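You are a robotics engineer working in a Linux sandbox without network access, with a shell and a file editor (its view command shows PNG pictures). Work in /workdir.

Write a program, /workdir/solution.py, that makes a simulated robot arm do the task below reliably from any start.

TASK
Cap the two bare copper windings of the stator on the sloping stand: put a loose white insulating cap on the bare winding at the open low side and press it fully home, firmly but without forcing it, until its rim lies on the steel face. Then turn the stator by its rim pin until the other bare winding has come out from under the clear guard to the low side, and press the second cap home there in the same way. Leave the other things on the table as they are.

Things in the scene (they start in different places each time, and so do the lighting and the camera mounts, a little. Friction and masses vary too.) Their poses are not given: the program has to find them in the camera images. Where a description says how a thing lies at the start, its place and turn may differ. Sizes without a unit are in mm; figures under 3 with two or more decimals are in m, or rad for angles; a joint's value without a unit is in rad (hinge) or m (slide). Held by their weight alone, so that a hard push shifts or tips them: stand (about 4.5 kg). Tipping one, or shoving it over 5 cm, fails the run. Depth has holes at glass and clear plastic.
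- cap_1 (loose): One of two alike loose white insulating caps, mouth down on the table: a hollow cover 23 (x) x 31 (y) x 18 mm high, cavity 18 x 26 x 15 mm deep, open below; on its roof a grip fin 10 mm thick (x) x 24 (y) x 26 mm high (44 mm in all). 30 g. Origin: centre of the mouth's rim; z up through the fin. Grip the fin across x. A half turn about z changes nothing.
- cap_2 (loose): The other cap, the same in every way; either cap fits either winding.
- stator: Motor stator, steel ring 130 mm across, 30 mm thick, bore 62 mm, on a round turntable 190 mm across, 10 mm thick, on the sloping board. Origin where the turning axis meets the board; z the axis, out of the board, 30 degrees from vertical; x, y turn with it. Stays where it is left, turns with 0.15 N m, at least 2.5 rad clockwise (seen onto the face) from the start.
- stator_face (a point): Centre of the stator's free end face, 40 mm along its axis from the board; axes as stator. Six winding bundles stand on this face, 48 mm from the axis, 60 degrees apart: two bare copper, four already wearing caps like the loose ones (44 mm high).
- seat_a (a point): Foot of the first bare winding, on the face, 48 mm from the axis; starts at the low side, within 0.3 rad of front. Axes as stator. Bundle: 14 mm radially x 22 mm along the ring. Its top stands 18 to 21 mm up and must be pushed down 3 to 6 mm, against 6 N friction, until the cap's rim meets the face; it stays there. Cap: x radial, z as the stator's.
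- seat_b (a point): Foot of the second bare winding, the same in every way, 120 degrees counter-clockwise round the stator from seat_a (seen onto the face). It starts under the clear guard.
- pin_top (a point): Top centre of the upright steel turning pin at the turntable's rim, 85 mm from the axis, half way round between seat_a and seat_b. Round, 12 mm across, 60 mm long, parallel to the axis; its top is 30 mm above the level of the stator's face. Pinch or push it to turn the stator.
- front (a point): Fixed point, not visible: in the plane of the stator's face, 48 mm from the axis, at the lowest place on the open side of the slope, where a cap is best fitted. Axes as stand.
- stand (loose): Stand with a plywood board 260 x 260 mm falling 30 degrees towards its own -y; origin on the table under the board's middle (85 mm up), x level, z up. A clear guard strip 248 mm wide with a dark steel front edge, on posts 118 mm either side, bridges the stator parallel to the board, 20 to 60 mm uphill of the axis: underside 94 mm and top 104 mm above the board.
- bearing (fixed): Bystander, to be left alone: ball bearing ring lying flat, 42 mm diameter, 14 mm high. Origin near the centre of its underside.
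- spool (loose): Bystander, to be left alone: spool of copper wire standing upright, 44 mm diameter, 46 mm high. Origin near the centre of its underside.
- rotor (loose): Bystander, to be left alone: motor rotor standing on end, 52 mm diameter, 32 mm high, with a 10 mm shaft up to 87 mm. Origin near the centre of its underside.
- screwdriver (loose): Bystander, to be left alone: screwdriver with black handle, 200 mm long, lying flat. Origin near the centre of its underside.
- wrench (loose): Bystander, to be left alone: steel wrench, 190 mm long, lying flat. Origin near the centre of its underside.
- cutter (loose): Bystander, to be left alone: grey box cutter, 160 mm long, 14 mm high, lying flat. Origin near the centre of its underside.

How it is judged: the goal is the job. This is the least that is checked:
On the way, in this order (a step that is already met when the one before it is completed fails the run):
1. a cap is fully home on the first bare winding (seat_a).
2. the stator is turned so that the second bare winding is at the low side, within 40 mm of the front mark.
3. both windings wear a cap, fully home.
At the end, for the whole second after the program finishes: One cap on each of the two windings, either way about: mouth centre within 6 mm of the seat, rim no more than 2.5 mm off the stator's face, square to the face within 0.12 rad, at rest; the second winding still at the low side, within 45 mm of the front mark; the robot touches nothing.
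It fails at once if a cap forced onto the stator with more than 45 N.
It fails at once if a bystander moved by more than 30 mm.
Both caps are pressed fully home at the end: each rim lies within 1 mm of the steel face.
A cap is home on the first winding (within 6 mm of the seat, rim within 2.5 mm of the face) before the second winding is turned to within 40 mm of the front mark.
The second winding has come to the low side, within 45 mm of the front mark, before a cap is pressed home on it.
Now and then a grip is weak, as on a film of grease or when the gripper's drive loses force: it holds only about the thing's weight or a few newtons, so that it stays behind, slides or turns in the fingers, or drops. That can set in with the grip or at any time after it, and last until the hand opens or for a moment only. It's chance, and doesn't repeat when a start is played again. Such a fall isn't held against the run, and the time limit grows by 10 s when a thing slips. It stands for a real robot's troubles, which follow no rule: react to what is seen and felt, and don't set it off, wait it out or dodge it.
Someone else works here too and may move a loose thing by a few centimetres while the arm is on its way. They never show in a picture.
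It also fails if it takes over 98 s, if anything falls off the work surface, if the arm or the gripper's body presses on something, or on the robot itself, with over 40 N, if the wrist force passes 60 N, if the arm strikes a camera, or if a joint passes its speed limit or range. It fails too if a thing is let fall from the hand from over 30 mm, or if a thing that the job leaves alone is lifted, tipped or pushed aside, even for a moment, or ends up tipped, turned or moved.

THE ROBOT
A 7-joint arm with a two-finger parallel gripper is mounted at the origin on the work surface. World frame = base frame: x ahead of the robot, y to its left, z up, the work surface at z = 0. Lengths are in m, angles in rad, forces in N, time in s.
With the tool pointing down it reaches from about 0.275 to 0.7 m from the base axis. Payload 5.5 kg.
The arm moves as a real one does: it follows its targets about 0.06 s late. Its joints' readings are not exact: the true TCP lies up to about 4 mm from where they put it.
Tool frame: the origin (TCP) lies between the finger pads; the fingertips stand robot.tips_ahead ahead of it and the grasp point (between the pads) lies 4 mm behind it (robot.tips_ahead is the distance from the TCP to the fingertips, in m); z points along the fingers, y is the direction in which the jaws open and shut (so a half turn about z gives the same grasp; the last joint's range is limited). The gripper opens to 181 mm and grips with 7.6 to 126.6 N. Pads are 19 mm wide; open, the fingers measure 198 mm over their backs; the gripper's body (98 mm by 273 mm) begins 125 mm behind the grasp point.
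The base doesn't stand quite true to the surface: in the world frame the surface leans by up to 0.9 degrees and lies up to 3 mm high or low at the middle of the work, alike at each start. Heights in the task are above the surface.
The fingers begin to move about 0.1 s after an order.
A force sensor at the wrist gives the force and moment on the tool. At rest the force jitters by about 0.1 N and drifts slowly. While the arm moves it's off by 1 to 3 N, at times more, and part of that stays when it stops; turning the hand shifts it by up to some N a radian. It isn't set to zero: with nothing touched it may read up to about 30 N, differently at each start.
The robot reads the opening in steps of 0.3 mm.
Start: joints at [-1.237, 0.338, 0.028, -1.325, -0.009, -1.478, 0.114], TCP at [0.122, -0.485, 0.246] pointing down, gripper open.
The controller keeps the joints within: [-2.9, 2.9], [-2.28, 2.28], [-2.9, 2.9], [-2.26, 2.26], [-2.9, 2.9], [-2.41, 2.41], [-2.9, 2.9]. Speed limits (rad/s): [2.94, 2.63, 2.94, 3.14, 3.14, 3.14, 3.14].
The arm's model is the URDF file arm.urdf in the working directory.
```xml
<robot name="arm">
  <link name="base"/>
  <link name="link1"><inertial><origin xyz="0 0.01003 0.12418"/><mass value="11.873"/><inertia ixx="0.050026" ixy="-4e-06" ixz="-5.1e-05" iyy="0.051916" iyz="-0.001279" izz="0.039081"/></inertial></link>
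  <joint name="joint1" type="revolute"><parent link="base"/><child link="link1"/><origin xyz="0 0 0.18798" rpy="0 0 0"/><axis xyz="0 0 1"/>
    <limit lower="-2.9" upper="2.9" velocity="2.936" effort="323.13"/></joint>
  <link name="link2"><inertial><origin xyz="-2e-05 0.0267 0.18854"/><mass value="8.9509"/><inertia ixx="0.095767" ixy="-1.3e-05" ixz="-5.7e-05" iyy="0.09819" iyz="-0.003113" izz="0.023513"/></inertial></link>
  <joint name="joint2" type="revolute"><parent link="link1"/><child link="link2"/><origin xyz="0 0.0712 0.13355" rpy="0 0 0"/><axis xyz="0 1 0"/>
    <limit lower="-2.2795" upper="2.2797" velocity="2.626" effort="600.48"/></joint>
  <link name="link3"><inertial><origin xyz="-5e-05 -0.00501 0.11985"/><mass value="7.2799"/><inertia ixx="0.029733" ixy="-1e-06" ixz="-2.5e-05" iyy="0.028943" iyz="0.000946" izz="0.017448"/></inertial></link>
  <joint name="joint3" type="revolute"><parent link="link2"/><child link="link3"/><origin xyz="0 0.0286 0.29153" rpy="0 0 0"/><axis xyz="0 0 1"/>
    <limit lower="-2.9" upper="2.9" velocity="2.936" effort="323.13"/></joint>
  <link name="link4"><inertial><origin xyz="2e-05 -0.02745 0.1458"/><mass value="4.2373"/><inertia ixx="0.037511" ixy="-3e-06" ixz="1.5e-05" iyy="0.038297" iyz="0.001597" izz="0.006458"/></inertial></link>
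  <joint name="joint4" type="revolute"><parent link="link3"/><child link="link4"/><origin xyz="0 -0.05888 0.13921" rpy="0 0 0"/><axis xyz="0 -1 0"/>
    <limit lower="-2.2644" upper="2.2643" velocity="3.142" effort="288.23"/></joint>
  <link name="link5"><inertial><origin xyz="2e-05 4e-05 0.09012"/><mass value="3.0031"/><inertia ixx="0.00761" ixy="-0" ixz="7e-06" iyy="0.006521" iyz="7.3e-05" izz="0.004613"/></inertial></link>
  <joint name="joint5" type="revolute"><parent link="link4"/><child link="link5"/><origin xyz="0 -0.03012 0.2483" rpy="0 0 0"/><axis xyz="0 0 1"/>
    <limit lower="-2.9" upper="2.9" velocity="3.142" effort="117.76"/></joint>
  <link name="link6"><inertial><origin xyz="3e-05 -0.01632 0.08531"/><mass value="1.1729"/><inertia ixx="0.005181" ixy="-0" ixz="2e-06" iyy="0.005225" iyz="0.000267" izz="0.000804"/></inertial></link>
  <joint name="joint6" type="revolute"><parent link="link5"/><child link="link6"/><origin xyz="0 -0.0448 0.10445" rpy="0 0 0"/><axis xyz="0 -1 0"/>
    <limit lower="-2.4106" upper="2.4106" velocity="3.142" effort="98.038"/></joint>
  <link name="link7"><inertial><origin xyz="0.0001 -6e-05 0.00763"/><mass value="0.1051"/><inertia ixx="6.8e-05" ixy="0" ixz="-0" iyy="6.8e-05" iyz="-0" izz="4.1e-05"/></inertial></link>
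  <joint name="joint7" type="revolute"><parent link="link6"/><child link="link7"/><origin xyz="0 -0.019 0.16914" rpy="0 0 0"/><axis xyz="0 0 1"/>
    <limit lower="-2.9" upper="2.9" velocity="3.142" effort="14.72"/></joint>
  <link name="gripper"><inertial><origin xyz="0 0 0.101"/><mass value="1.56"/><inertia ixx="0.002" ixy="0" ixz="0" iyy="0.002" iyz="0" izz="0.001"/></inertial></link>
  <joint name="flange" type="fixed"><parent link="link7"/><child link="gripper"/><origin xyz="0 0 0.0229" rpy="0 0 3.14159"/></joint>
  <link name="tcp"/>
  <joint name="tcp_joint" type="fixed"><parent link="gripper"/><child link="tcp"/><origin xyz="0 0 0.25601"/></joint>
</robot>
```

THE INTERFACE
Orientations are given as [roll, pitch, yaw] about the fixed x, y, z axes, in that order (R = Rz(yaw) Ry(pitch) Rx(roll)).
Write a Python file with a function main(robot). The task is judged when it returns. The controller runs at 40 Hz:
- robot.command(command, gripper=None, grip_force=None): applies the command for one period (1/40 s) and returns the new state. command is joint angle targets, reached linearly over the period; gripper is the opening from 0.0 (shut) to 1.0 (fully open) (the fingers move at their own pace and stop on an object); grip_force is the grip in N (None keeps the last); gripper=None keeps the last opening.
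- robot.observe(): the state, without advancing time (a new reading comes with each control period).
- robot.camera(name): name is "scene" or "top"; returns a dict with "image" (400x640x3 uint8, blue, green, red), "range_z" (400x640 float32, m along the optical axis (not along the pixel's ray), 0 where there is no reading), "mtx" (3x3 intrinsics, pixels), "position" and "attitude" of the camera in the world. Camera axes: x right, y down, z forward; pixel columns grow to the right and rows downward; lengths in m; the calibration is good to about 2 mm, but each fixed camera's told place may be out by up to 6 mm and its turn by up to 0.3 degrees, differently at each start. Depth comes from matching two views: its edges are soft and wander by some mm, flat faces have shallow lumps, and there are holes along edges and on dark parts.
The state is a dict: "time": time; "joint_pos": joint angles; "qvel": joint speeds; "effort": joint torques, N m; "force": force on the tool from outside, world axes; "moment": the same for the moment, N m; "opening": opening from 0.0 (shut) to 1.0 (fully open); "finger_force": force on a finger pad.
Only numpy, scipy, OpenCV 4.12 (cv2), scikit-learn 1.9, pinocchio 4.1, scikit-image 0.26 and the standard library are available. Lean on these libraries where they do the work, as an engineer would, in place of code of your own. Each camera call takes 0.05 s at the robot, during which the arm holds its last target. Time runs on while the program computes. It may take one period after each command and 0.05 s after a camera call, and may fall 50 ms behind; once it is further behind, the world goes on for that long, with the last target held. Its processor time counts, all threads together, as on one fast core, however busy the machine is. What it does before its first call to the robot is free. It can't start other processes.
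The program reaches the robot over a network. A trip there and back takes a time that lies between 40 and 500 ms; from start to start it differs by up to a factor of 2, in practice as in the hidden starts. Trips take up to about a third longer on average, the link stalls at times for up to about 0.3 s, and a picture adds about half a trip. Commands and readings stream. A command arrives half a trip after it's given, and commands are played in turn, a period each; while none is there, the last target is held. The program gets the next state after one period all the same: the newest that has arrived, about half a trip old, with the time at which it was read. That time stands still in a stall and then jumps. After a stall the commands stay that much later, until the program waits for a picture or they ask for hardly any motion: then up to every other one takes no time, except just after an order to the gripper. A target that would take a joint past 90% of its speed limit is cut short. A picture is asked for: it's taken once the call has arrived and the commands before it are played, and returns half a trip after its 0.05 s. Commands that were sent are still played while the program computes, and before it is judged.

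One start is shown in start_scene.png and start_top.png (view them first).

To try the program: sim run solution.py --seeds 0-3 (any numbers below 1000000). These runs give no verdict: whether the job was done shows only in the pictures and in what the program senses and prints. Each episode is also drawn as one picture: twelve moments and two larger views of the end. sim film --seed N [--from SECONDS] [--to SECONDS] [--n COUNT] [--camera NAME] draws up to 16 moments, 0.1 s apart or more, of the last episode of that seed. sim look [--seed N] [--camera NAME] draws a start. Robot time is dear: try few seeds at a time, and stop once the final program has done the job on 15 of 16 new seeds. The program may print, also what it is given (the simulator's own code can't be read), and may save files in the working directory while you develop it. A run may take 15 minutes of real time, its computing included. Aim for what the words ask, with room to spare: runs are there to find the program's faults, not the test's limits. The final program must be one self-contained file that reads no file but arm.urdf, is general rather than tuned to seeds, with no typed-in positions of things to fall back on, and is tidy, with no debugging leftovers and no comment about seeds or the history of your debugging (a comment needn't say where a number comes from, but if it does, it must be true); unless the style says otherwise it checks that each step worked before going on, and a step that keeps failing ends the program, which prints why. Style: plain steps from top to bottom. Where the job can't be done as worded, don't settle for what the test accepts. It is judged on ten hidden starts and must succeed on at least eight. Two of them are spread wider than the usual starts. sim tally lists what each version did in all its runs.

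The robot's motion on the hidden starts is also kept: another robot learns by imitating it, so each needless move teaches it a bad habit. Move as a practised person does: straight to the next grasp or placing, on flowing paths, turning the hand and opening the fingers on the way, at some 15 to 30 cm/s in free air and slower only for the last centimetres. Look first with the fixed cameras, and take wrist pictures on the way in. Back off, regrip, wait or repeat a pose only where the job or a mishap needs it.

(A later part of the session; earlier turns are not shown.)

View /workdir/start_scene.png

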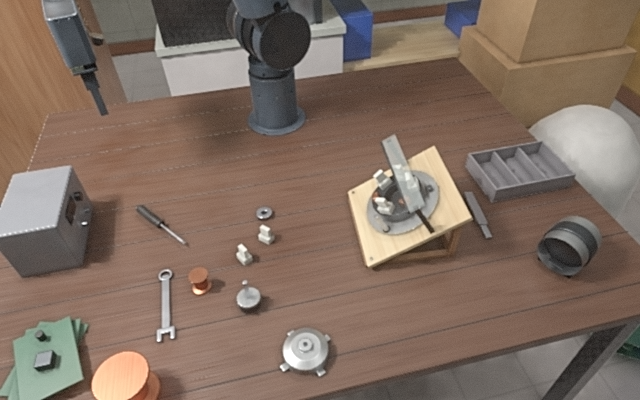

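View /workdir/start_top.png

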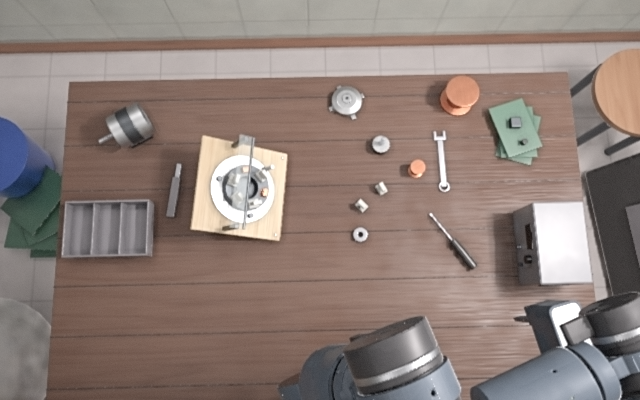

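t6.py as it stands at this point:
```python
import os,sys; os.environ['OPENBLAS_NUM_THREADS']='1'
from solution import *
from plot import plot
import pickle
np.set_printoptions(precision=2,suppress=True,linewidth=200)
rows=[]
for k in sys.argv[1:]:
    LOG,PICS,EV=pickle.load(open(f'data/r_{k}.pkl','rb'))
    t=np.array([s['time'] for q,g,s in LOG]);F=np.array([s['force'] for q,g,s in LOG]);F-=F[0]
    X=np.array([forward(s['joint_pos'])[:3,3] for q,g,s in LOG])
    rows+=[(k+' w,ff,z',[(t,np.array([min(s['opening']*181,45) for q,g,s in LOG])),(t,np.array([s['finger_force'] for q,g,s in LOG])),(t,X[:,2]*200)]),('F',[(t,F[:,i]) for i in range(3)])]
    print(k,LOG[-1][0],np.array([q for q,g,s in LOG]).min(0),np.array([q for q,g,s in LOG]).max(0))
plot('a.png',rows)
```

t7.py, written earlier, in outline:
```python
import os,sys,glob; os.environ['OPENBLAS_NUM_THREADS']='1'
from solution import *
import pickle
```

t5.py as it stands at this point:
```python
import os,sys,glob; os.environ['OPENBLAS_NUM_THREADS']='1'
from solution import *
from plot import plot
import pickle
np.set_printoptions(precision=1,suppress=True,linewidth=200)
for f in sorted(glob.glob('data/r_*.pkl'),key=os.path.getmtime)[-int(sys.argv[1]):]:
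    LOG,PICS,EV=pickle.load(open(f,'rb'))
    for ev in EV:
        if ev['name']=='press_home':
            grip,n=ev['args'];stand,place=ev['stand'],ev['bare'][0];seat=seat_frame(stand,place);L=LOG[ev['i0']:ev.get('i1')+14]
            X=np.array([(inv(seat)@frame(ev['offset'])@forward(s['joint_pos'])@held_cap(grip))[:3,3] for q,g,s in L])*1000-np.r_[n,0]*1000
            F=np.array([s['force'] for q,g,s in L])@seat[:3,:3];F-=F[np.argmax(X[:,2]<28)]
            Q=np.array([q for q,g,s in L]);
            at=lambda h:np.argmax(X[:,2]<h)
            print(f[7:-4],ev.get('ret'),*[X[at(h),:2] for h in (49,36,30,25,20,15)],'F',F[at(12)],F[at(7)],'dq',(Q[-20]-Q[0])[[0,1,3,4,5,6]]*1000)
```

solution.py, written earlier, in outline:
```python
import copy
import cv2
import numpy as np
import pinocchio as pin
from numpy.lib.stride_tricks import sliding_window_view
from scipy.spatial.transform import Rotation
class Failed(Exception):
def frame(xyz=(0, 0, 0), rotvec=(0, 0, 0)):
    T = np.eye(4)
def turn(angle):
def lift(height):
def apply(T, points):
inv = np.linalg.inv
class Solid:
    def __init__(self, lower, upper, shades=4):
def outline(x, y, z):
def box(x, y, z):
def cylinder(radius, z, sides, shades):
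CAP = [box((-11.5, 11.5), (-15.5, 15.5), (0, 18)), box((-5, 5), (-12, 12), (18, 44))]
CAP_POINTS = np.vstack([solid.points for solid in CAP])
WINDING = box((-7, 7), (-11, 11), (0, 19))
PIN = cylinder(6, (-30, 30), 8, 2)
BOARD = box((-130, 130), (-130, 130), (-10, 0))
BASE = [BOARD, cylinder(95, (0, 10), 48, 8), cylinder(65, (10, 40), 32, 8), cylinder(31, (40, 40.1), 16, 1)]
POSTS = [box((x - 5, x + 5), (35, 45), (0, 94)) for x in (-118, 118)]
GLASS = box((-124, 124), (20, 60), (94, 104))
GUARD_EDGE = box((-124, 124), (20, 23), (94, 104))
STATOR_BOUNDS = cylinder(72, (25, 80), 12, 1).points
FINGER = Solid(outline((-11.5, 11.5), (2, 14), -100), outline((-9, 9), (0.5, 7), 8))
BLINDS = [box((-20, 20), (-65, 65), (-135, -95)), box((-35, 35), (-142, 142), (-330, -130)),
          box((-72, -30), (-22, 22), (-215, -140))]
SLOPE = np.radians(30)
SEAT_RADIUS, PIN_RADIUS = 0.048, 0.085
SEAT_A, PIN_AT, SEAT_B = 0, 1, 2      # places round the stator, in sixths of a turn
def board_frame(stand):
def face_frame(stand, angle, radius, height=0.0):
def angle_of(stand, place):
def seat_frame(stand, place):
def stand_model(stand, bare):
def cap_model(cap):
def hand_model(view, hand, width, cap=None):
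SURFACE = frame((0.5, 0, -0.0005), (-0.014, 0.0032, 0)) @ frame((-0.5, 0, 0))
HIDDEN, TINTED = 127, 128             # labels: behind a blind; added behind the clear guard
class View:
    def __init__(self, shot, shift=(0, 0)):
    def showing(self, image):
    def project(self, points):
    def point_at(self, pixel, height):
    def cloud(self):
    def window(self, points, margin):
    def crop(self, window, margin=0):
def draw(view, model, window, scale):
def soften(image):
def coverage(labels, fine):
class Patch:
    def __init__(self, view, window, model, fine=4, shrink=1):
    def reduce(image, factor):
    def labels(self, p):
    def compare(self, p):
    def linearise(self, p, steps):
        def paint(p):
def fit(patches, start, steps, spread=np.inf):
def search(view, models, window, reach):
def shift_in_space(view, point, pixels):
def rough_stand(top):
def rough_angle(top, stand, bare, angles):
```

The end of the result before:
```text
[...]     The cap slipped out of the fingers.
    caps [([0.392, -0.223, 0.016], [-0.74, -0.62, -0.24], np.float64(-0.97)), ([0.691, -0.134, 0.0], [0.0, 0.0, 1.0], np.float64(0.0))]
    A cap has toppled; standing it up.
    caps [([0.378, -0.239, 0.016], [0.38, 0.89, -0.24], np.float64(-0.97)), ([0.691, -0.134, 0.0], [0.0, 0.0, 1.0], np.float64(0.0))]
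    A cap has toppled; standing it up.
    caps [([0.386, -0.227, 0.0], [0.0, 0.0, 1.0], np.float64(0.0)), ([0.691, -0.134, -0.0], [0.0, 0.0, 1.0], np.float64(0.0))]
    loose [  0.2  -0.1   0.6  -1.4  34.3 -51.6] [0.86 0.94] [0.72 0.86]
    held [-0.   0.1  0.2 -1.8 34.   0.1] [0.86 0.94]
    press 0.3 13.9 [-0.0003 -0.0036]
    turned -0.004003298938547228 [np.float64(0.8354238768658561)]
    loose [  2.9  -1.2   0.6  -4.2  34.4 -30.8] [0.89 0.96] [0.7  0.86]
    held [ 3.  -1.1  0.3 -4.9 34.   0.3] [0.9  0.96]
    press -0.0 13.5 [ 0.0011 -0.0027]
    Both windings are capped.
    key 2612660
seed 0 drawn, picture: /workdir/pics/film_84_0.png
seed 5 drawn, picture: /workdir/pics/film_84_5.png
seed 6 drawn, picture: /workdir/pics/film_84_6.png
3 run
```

```bash
cd /workdir; sim film --seed 0 --from 10.5 --to 18.7 --n 12 --camera scene; sim film --seed 6 --from 11 --to 36 --n 16 --camera scene; python t6.py 2663209 2612660 2739525
```

```text
picture: /workdir/pics/part_1_0.png
picture: /workdir/pics/part_2_6.png
2663209 [-0.2   0.63  0.03 -1.51 -0.04 -1.   -1.27] [-1.24  0.24  0.03 -1.56 -0.04 -1.48 -1.28] [-0.2   0.76  0.03 -1.09  0.33 -0.99  1.24]
2612660 [-0.12  0.41  0.03 -1.45  0.52 -1.33 -0.15] [-1.24  0.07  0.03 -1.99 -0.72 -1.59 -1.08] [ 0.28  0.99  0.03 -0.61  0.59 -0.81  2.74]
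2739525 [-0.06  0.55  0.03 -1.23  0.51 -1.3   0.05] [-1.24  0.25  0.03 -1.6  -0.04 -1.53  0.02] [ 0.06  0.93  0.03 -0.75  0.57 -1.02  2.57]
```

View /workdir/pics/part_1_0.png

View /workdir/pics/part_2_6.png

View /workdir/a.png

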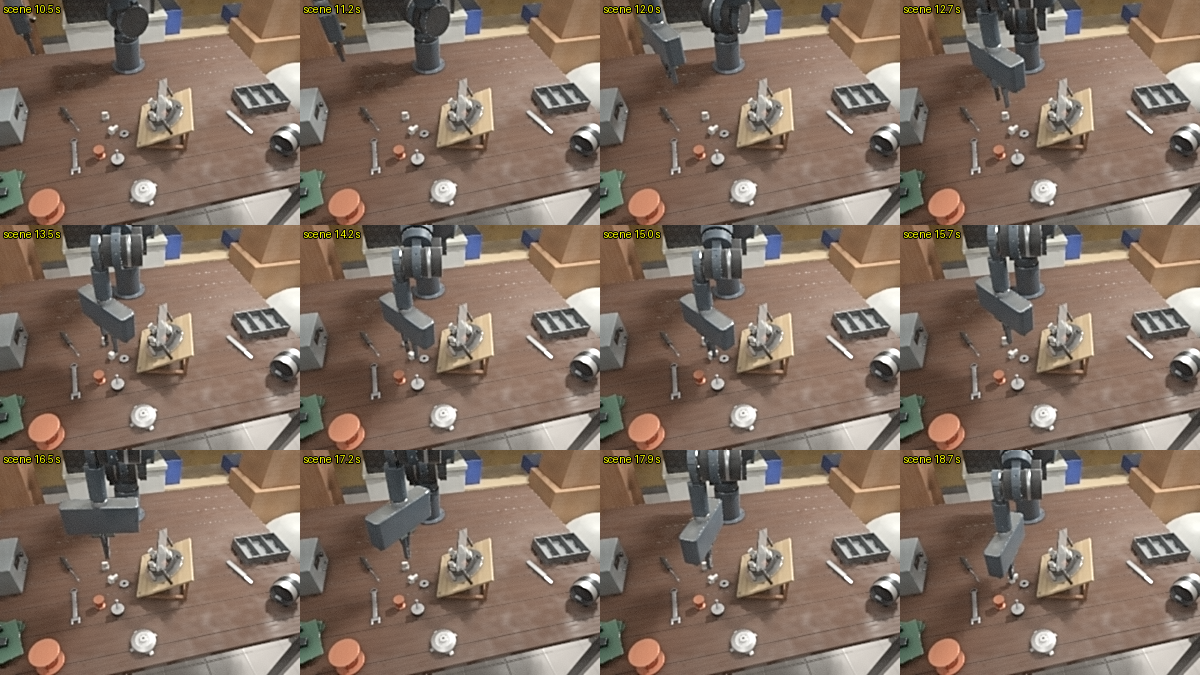

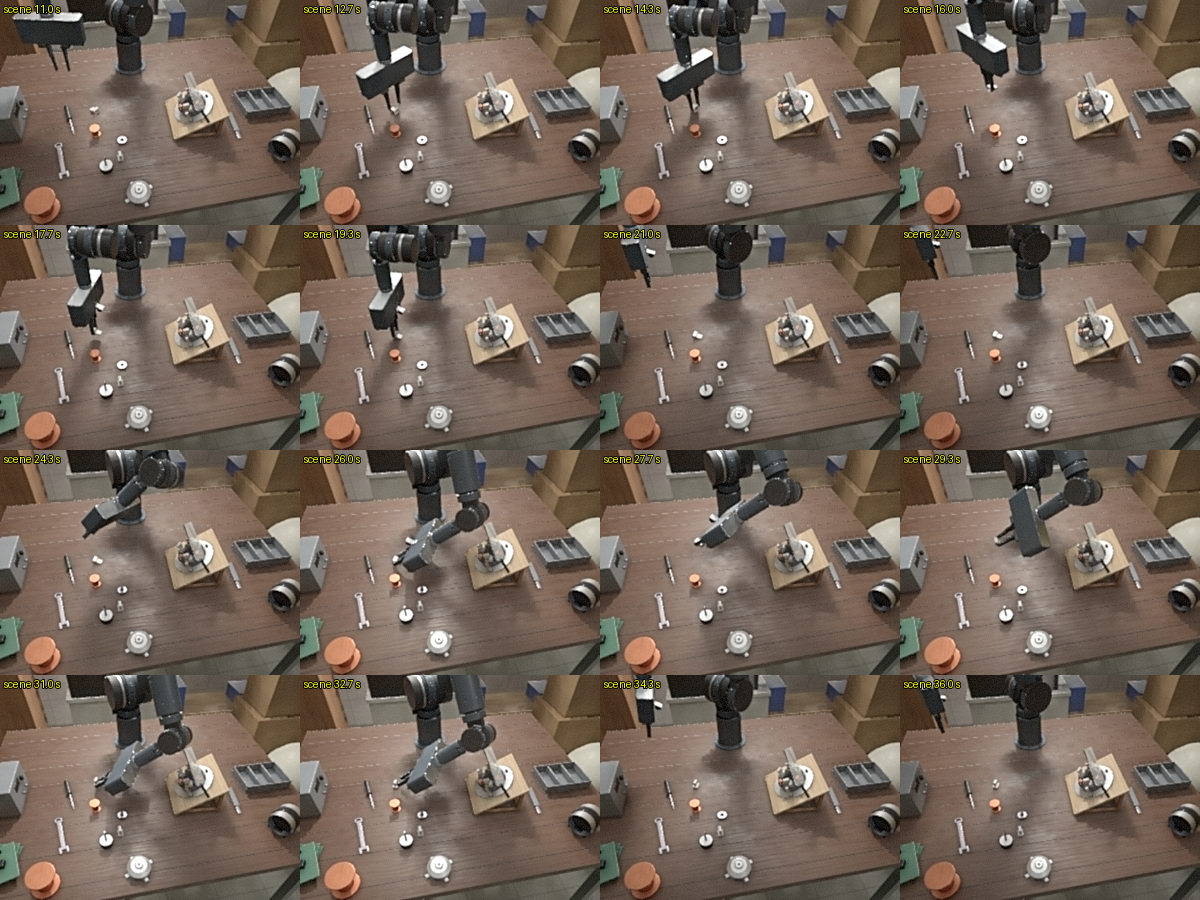

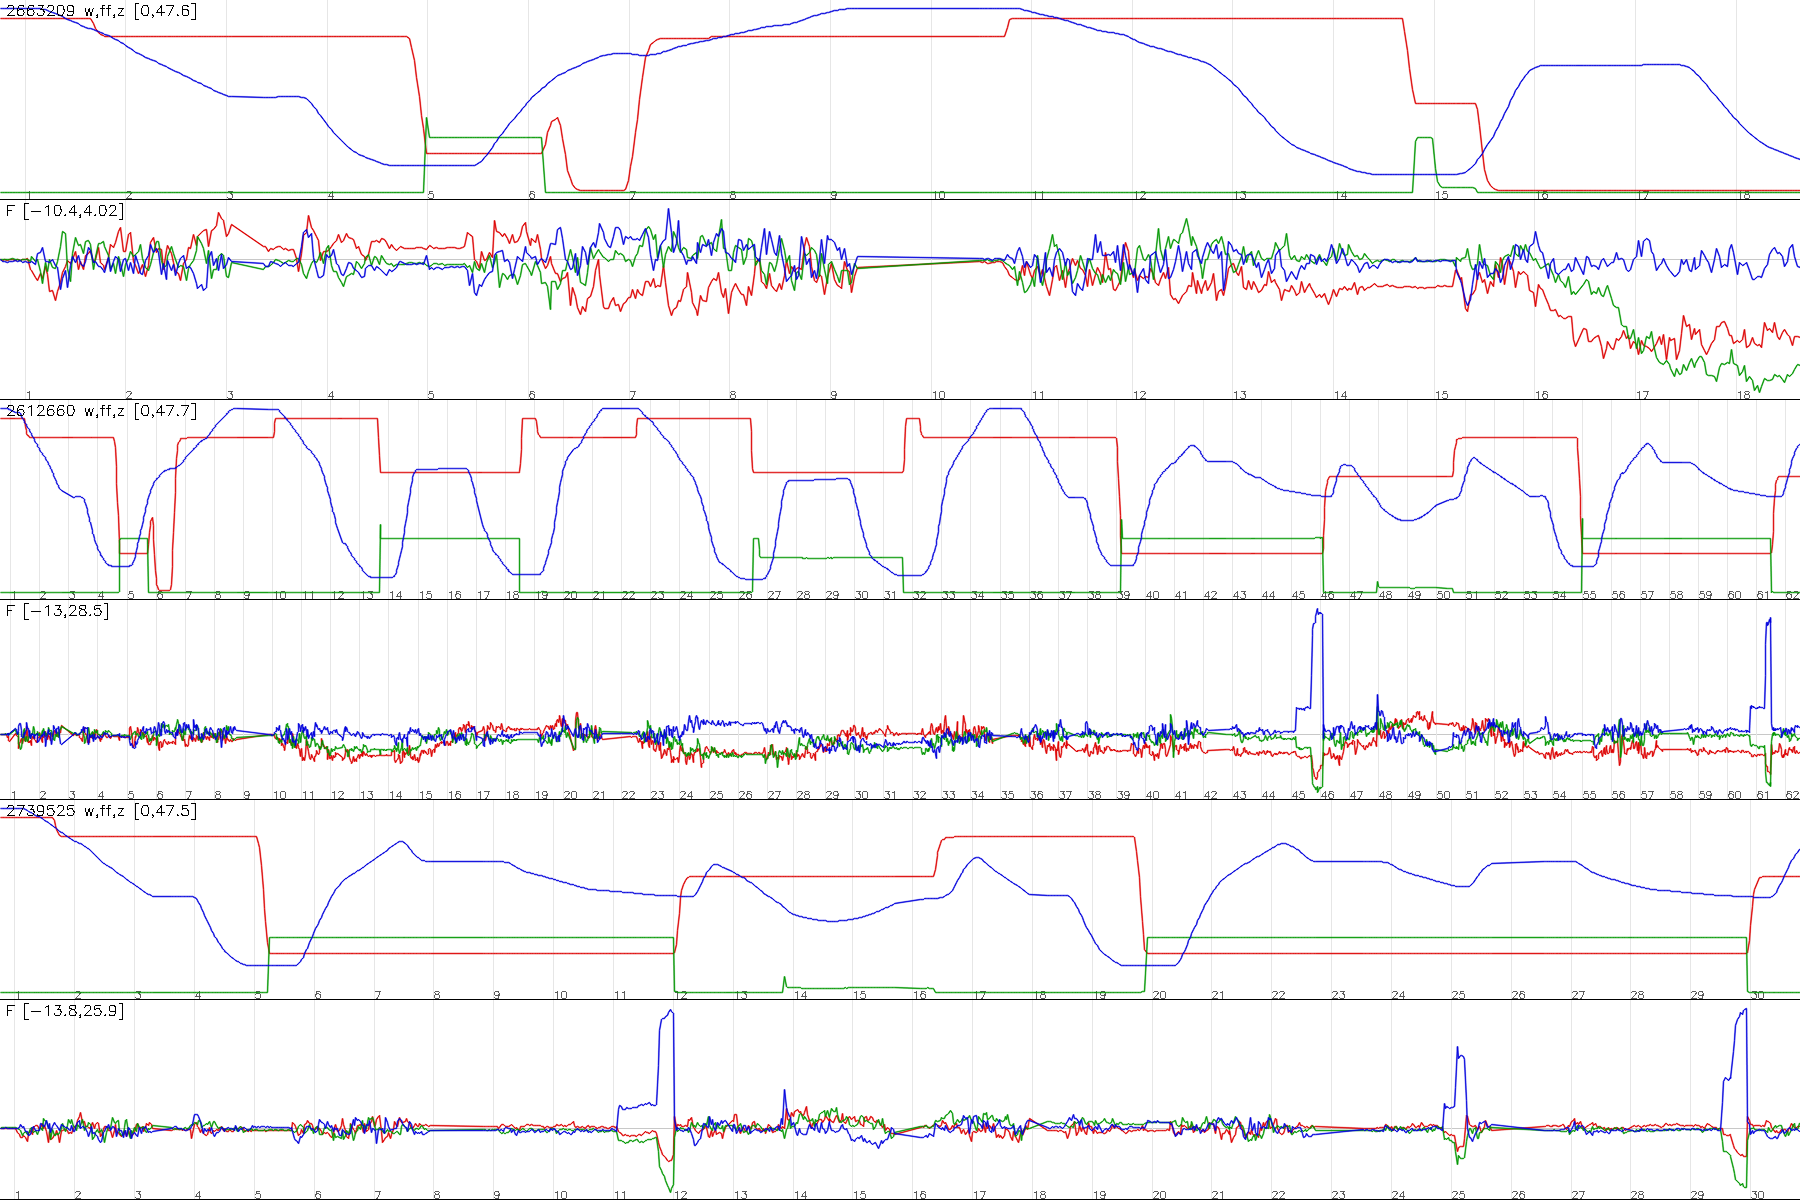

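```bash
cd /workdir; cat > t13.py <<'E'
from t7 import *
import solution,time
LOG,PICS,EV=pickle.load(open('data/r_2695628.pkl','rb'));e=EV[-1]
class R:
    def observe(s): return LOG[-1][2]
arm=Arm(R());arm.offset=e['offset'];b=Bench.__new__(Bench);b.stand=e['stand'];b.caps=e['caps'];b.free_spots=[c[:2,3] for c in EV[0]['caps']];b.scene=View(PICS[-1][1],e['shifts']['scene'])
O=b.obstacles(b.caps[0]);print(len(O))
im=PICS[-2][1]['image'].copy();top=View(PICS[-2][1]);
for u,v in top.project(O*[1,1,0]).astype(int):
    if 0<=u<640 and 0<=v<400: im[v,u]=(0,255,0)
cv2.imwrite('a.png',np.vstack([cv2.resize(im,None,fx=2,fy=2),cv2.resize(PICS[-1][1]['image'],None,fx=2,fy=2)]))
cf=solution.can_follow
def can_follow(arm,poses,obs):
    q=arm.q
    for pose in smooth_path(arm.pose,[(p,FAST) for p in poses],.55)[::3]:
        try:q=inverse(frame_of(pose),q)
        except Failed: print(len(poses),'ik',pose*100,q);return False
        loc=apply(inv(frame(arm.offset)@frame_of(pose)),obs)
        for j,(lo,hi) in enumerate(HAND_SPACE):
            m=((loc>lo)&(loc<hi)).all(1)
            if m.any(): print(len(poses),'hit',j,pose*100,obs[m][0]*1000);return False
    return True
solution.can_follow=can_follow
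try: plan_standing_up(arm,b)
except Failed as x: print(x)
LOG,PICS,EV=pickle.load(open('data/r_2739525.pkl','rb'));ims=[]
for e in EV:
    if e['name']=='look_at_held_cap':
        P=PICS[e['p0']:e['p0']+2];views=[View(c,e['shifts'][n]) for n,c,st,i in P];hand=frame(e['offset1'])@forward(P[1][2]['joint_pos']);print(e['stand1']*1000)
        ims.append(np.vstack([overlay(v,stand_model(e['stand1'],e['bare'])+hand_model(v,hand,FIN,hand@held_cap(e['ret'])),(*(v.project(hand[:3,3]).astype(int)-32),64,64),7) for v in views]))
    if e['name']=='turn_stator':
        v=View(PICS[e['p0']][1],e['shifts']['top']);hand=frame(e['offset1'])@forward(PICS[e['p0']][2]['joint_pos']);u=v.project(np.r_[e['stand'][:2],.12]).astype(int)
        ims.append(np.vstack([overlay(v,m,(*(u-56),112,112),4) for m in ([],stand_model(e['stand1'],e['bare'])+hand_model(v,hand,.03))]))
cv2.imwrite('b.png',np.hstack(ims))
E
python t13.py | head -30; python t5.py 5
```

View /workdir/a.png

View /workdir/b.png

```text
13038
3 hit 0 [  42.5  -24.2    4.5   85.     0.8 -156.1] [ 420.7 -315.9   90. ]
3 hit 0 [ 42.5 -24.3   4.8  85.    0.8 158. ] [ 420.7 -315.9   90. ]
3 hit 1 [  42.4  -22.2    2.1   60.     0.6 -156.1] [ 378.  -344.2   90. ]
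3 hit 1 [ 42.4 -22.3   2.3  60.    0.6 158. ] [ 378.  -344.2   90. ]
a cap has toppled where the hand cannot stand it up
[ 636.1  255.5 -196.7 -128. ]
[  635.7   255.4  -196.7 -2113. ]
[  635.5   255.4  -196.7 -2106.6]
2739525 True [0.5 2.2] [ 0.  -0.2] [-0.1  0. ] [-0.   0.1] [0. 0.] [-0.  0.] F [ 0.1 -0.1  0.1] [0.5 0.  0.5] dq [ 42.7  48.9 -51.1  22.3 103.2 -14.7]
2739525 False [-0.4  1.2] [-0.7  0. ] [-0.2  0.1] [-0.1  0.1] [-0.  0.] [0.  0.1] F [ 0.3 -1.1  0.3] [ 0.3 -1.1  0.3] dq [  28.3   31.   -36.1   10.4   70.1 -121.3]
2739525 True [-1.3  5. ] [1.4 2.3] [0.7 1.1] [0.2 0.4] [0.  0.1] [0. 0.] F [-0.4  0.1  0.7] [-0.3  0.2  0.6] dq [  43.1   49.3  -51.6   17.5  114.1 -122.7]
2948709 True [ 0.7 -0.1] [-0.1 -0.4] [-0.1  0. ] [0. 0.] [0. 0.] [-0.  0.] F [-0.3  0.1  0.2] [0.2 0.2 0.5] dq [  46.3   27.4 -104.6   19.3  138.1 -172.2]
2948709 True [0.1 0.5] [-0.1 -0.3] [-0.   0.1] [0. 0.] [0. 0.] [-0.  0.] F [ 0.8 -1.4  0.4] [ 0.7 -0.1  0.4] dq [  39.9   22.8  -91.3   14.8  118.7 -156.9]
2612660 True [-0.6 -0.8] [-0. -0.] [-0.  -0.4] [-0.   0.6] [ 0.  -0.1] [-0. -0.] F [0.2 0.2 0.3] [0.5 0.4 0.6] dq [  47.6   45.8  -64.8   25.6  121.4 -422.4]
2612660 True [-0.1 -0.2] [-0.1  0.4] [0.1 0.4] [0.2 0.1] [0.2 0.1] [0.3 0.1] F [ 0.  -0.5  0.4] [ 0.2 -0.6  0. ] dq [  47.5   45.9  -63.9   26.7  119.6 -215.8]
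```

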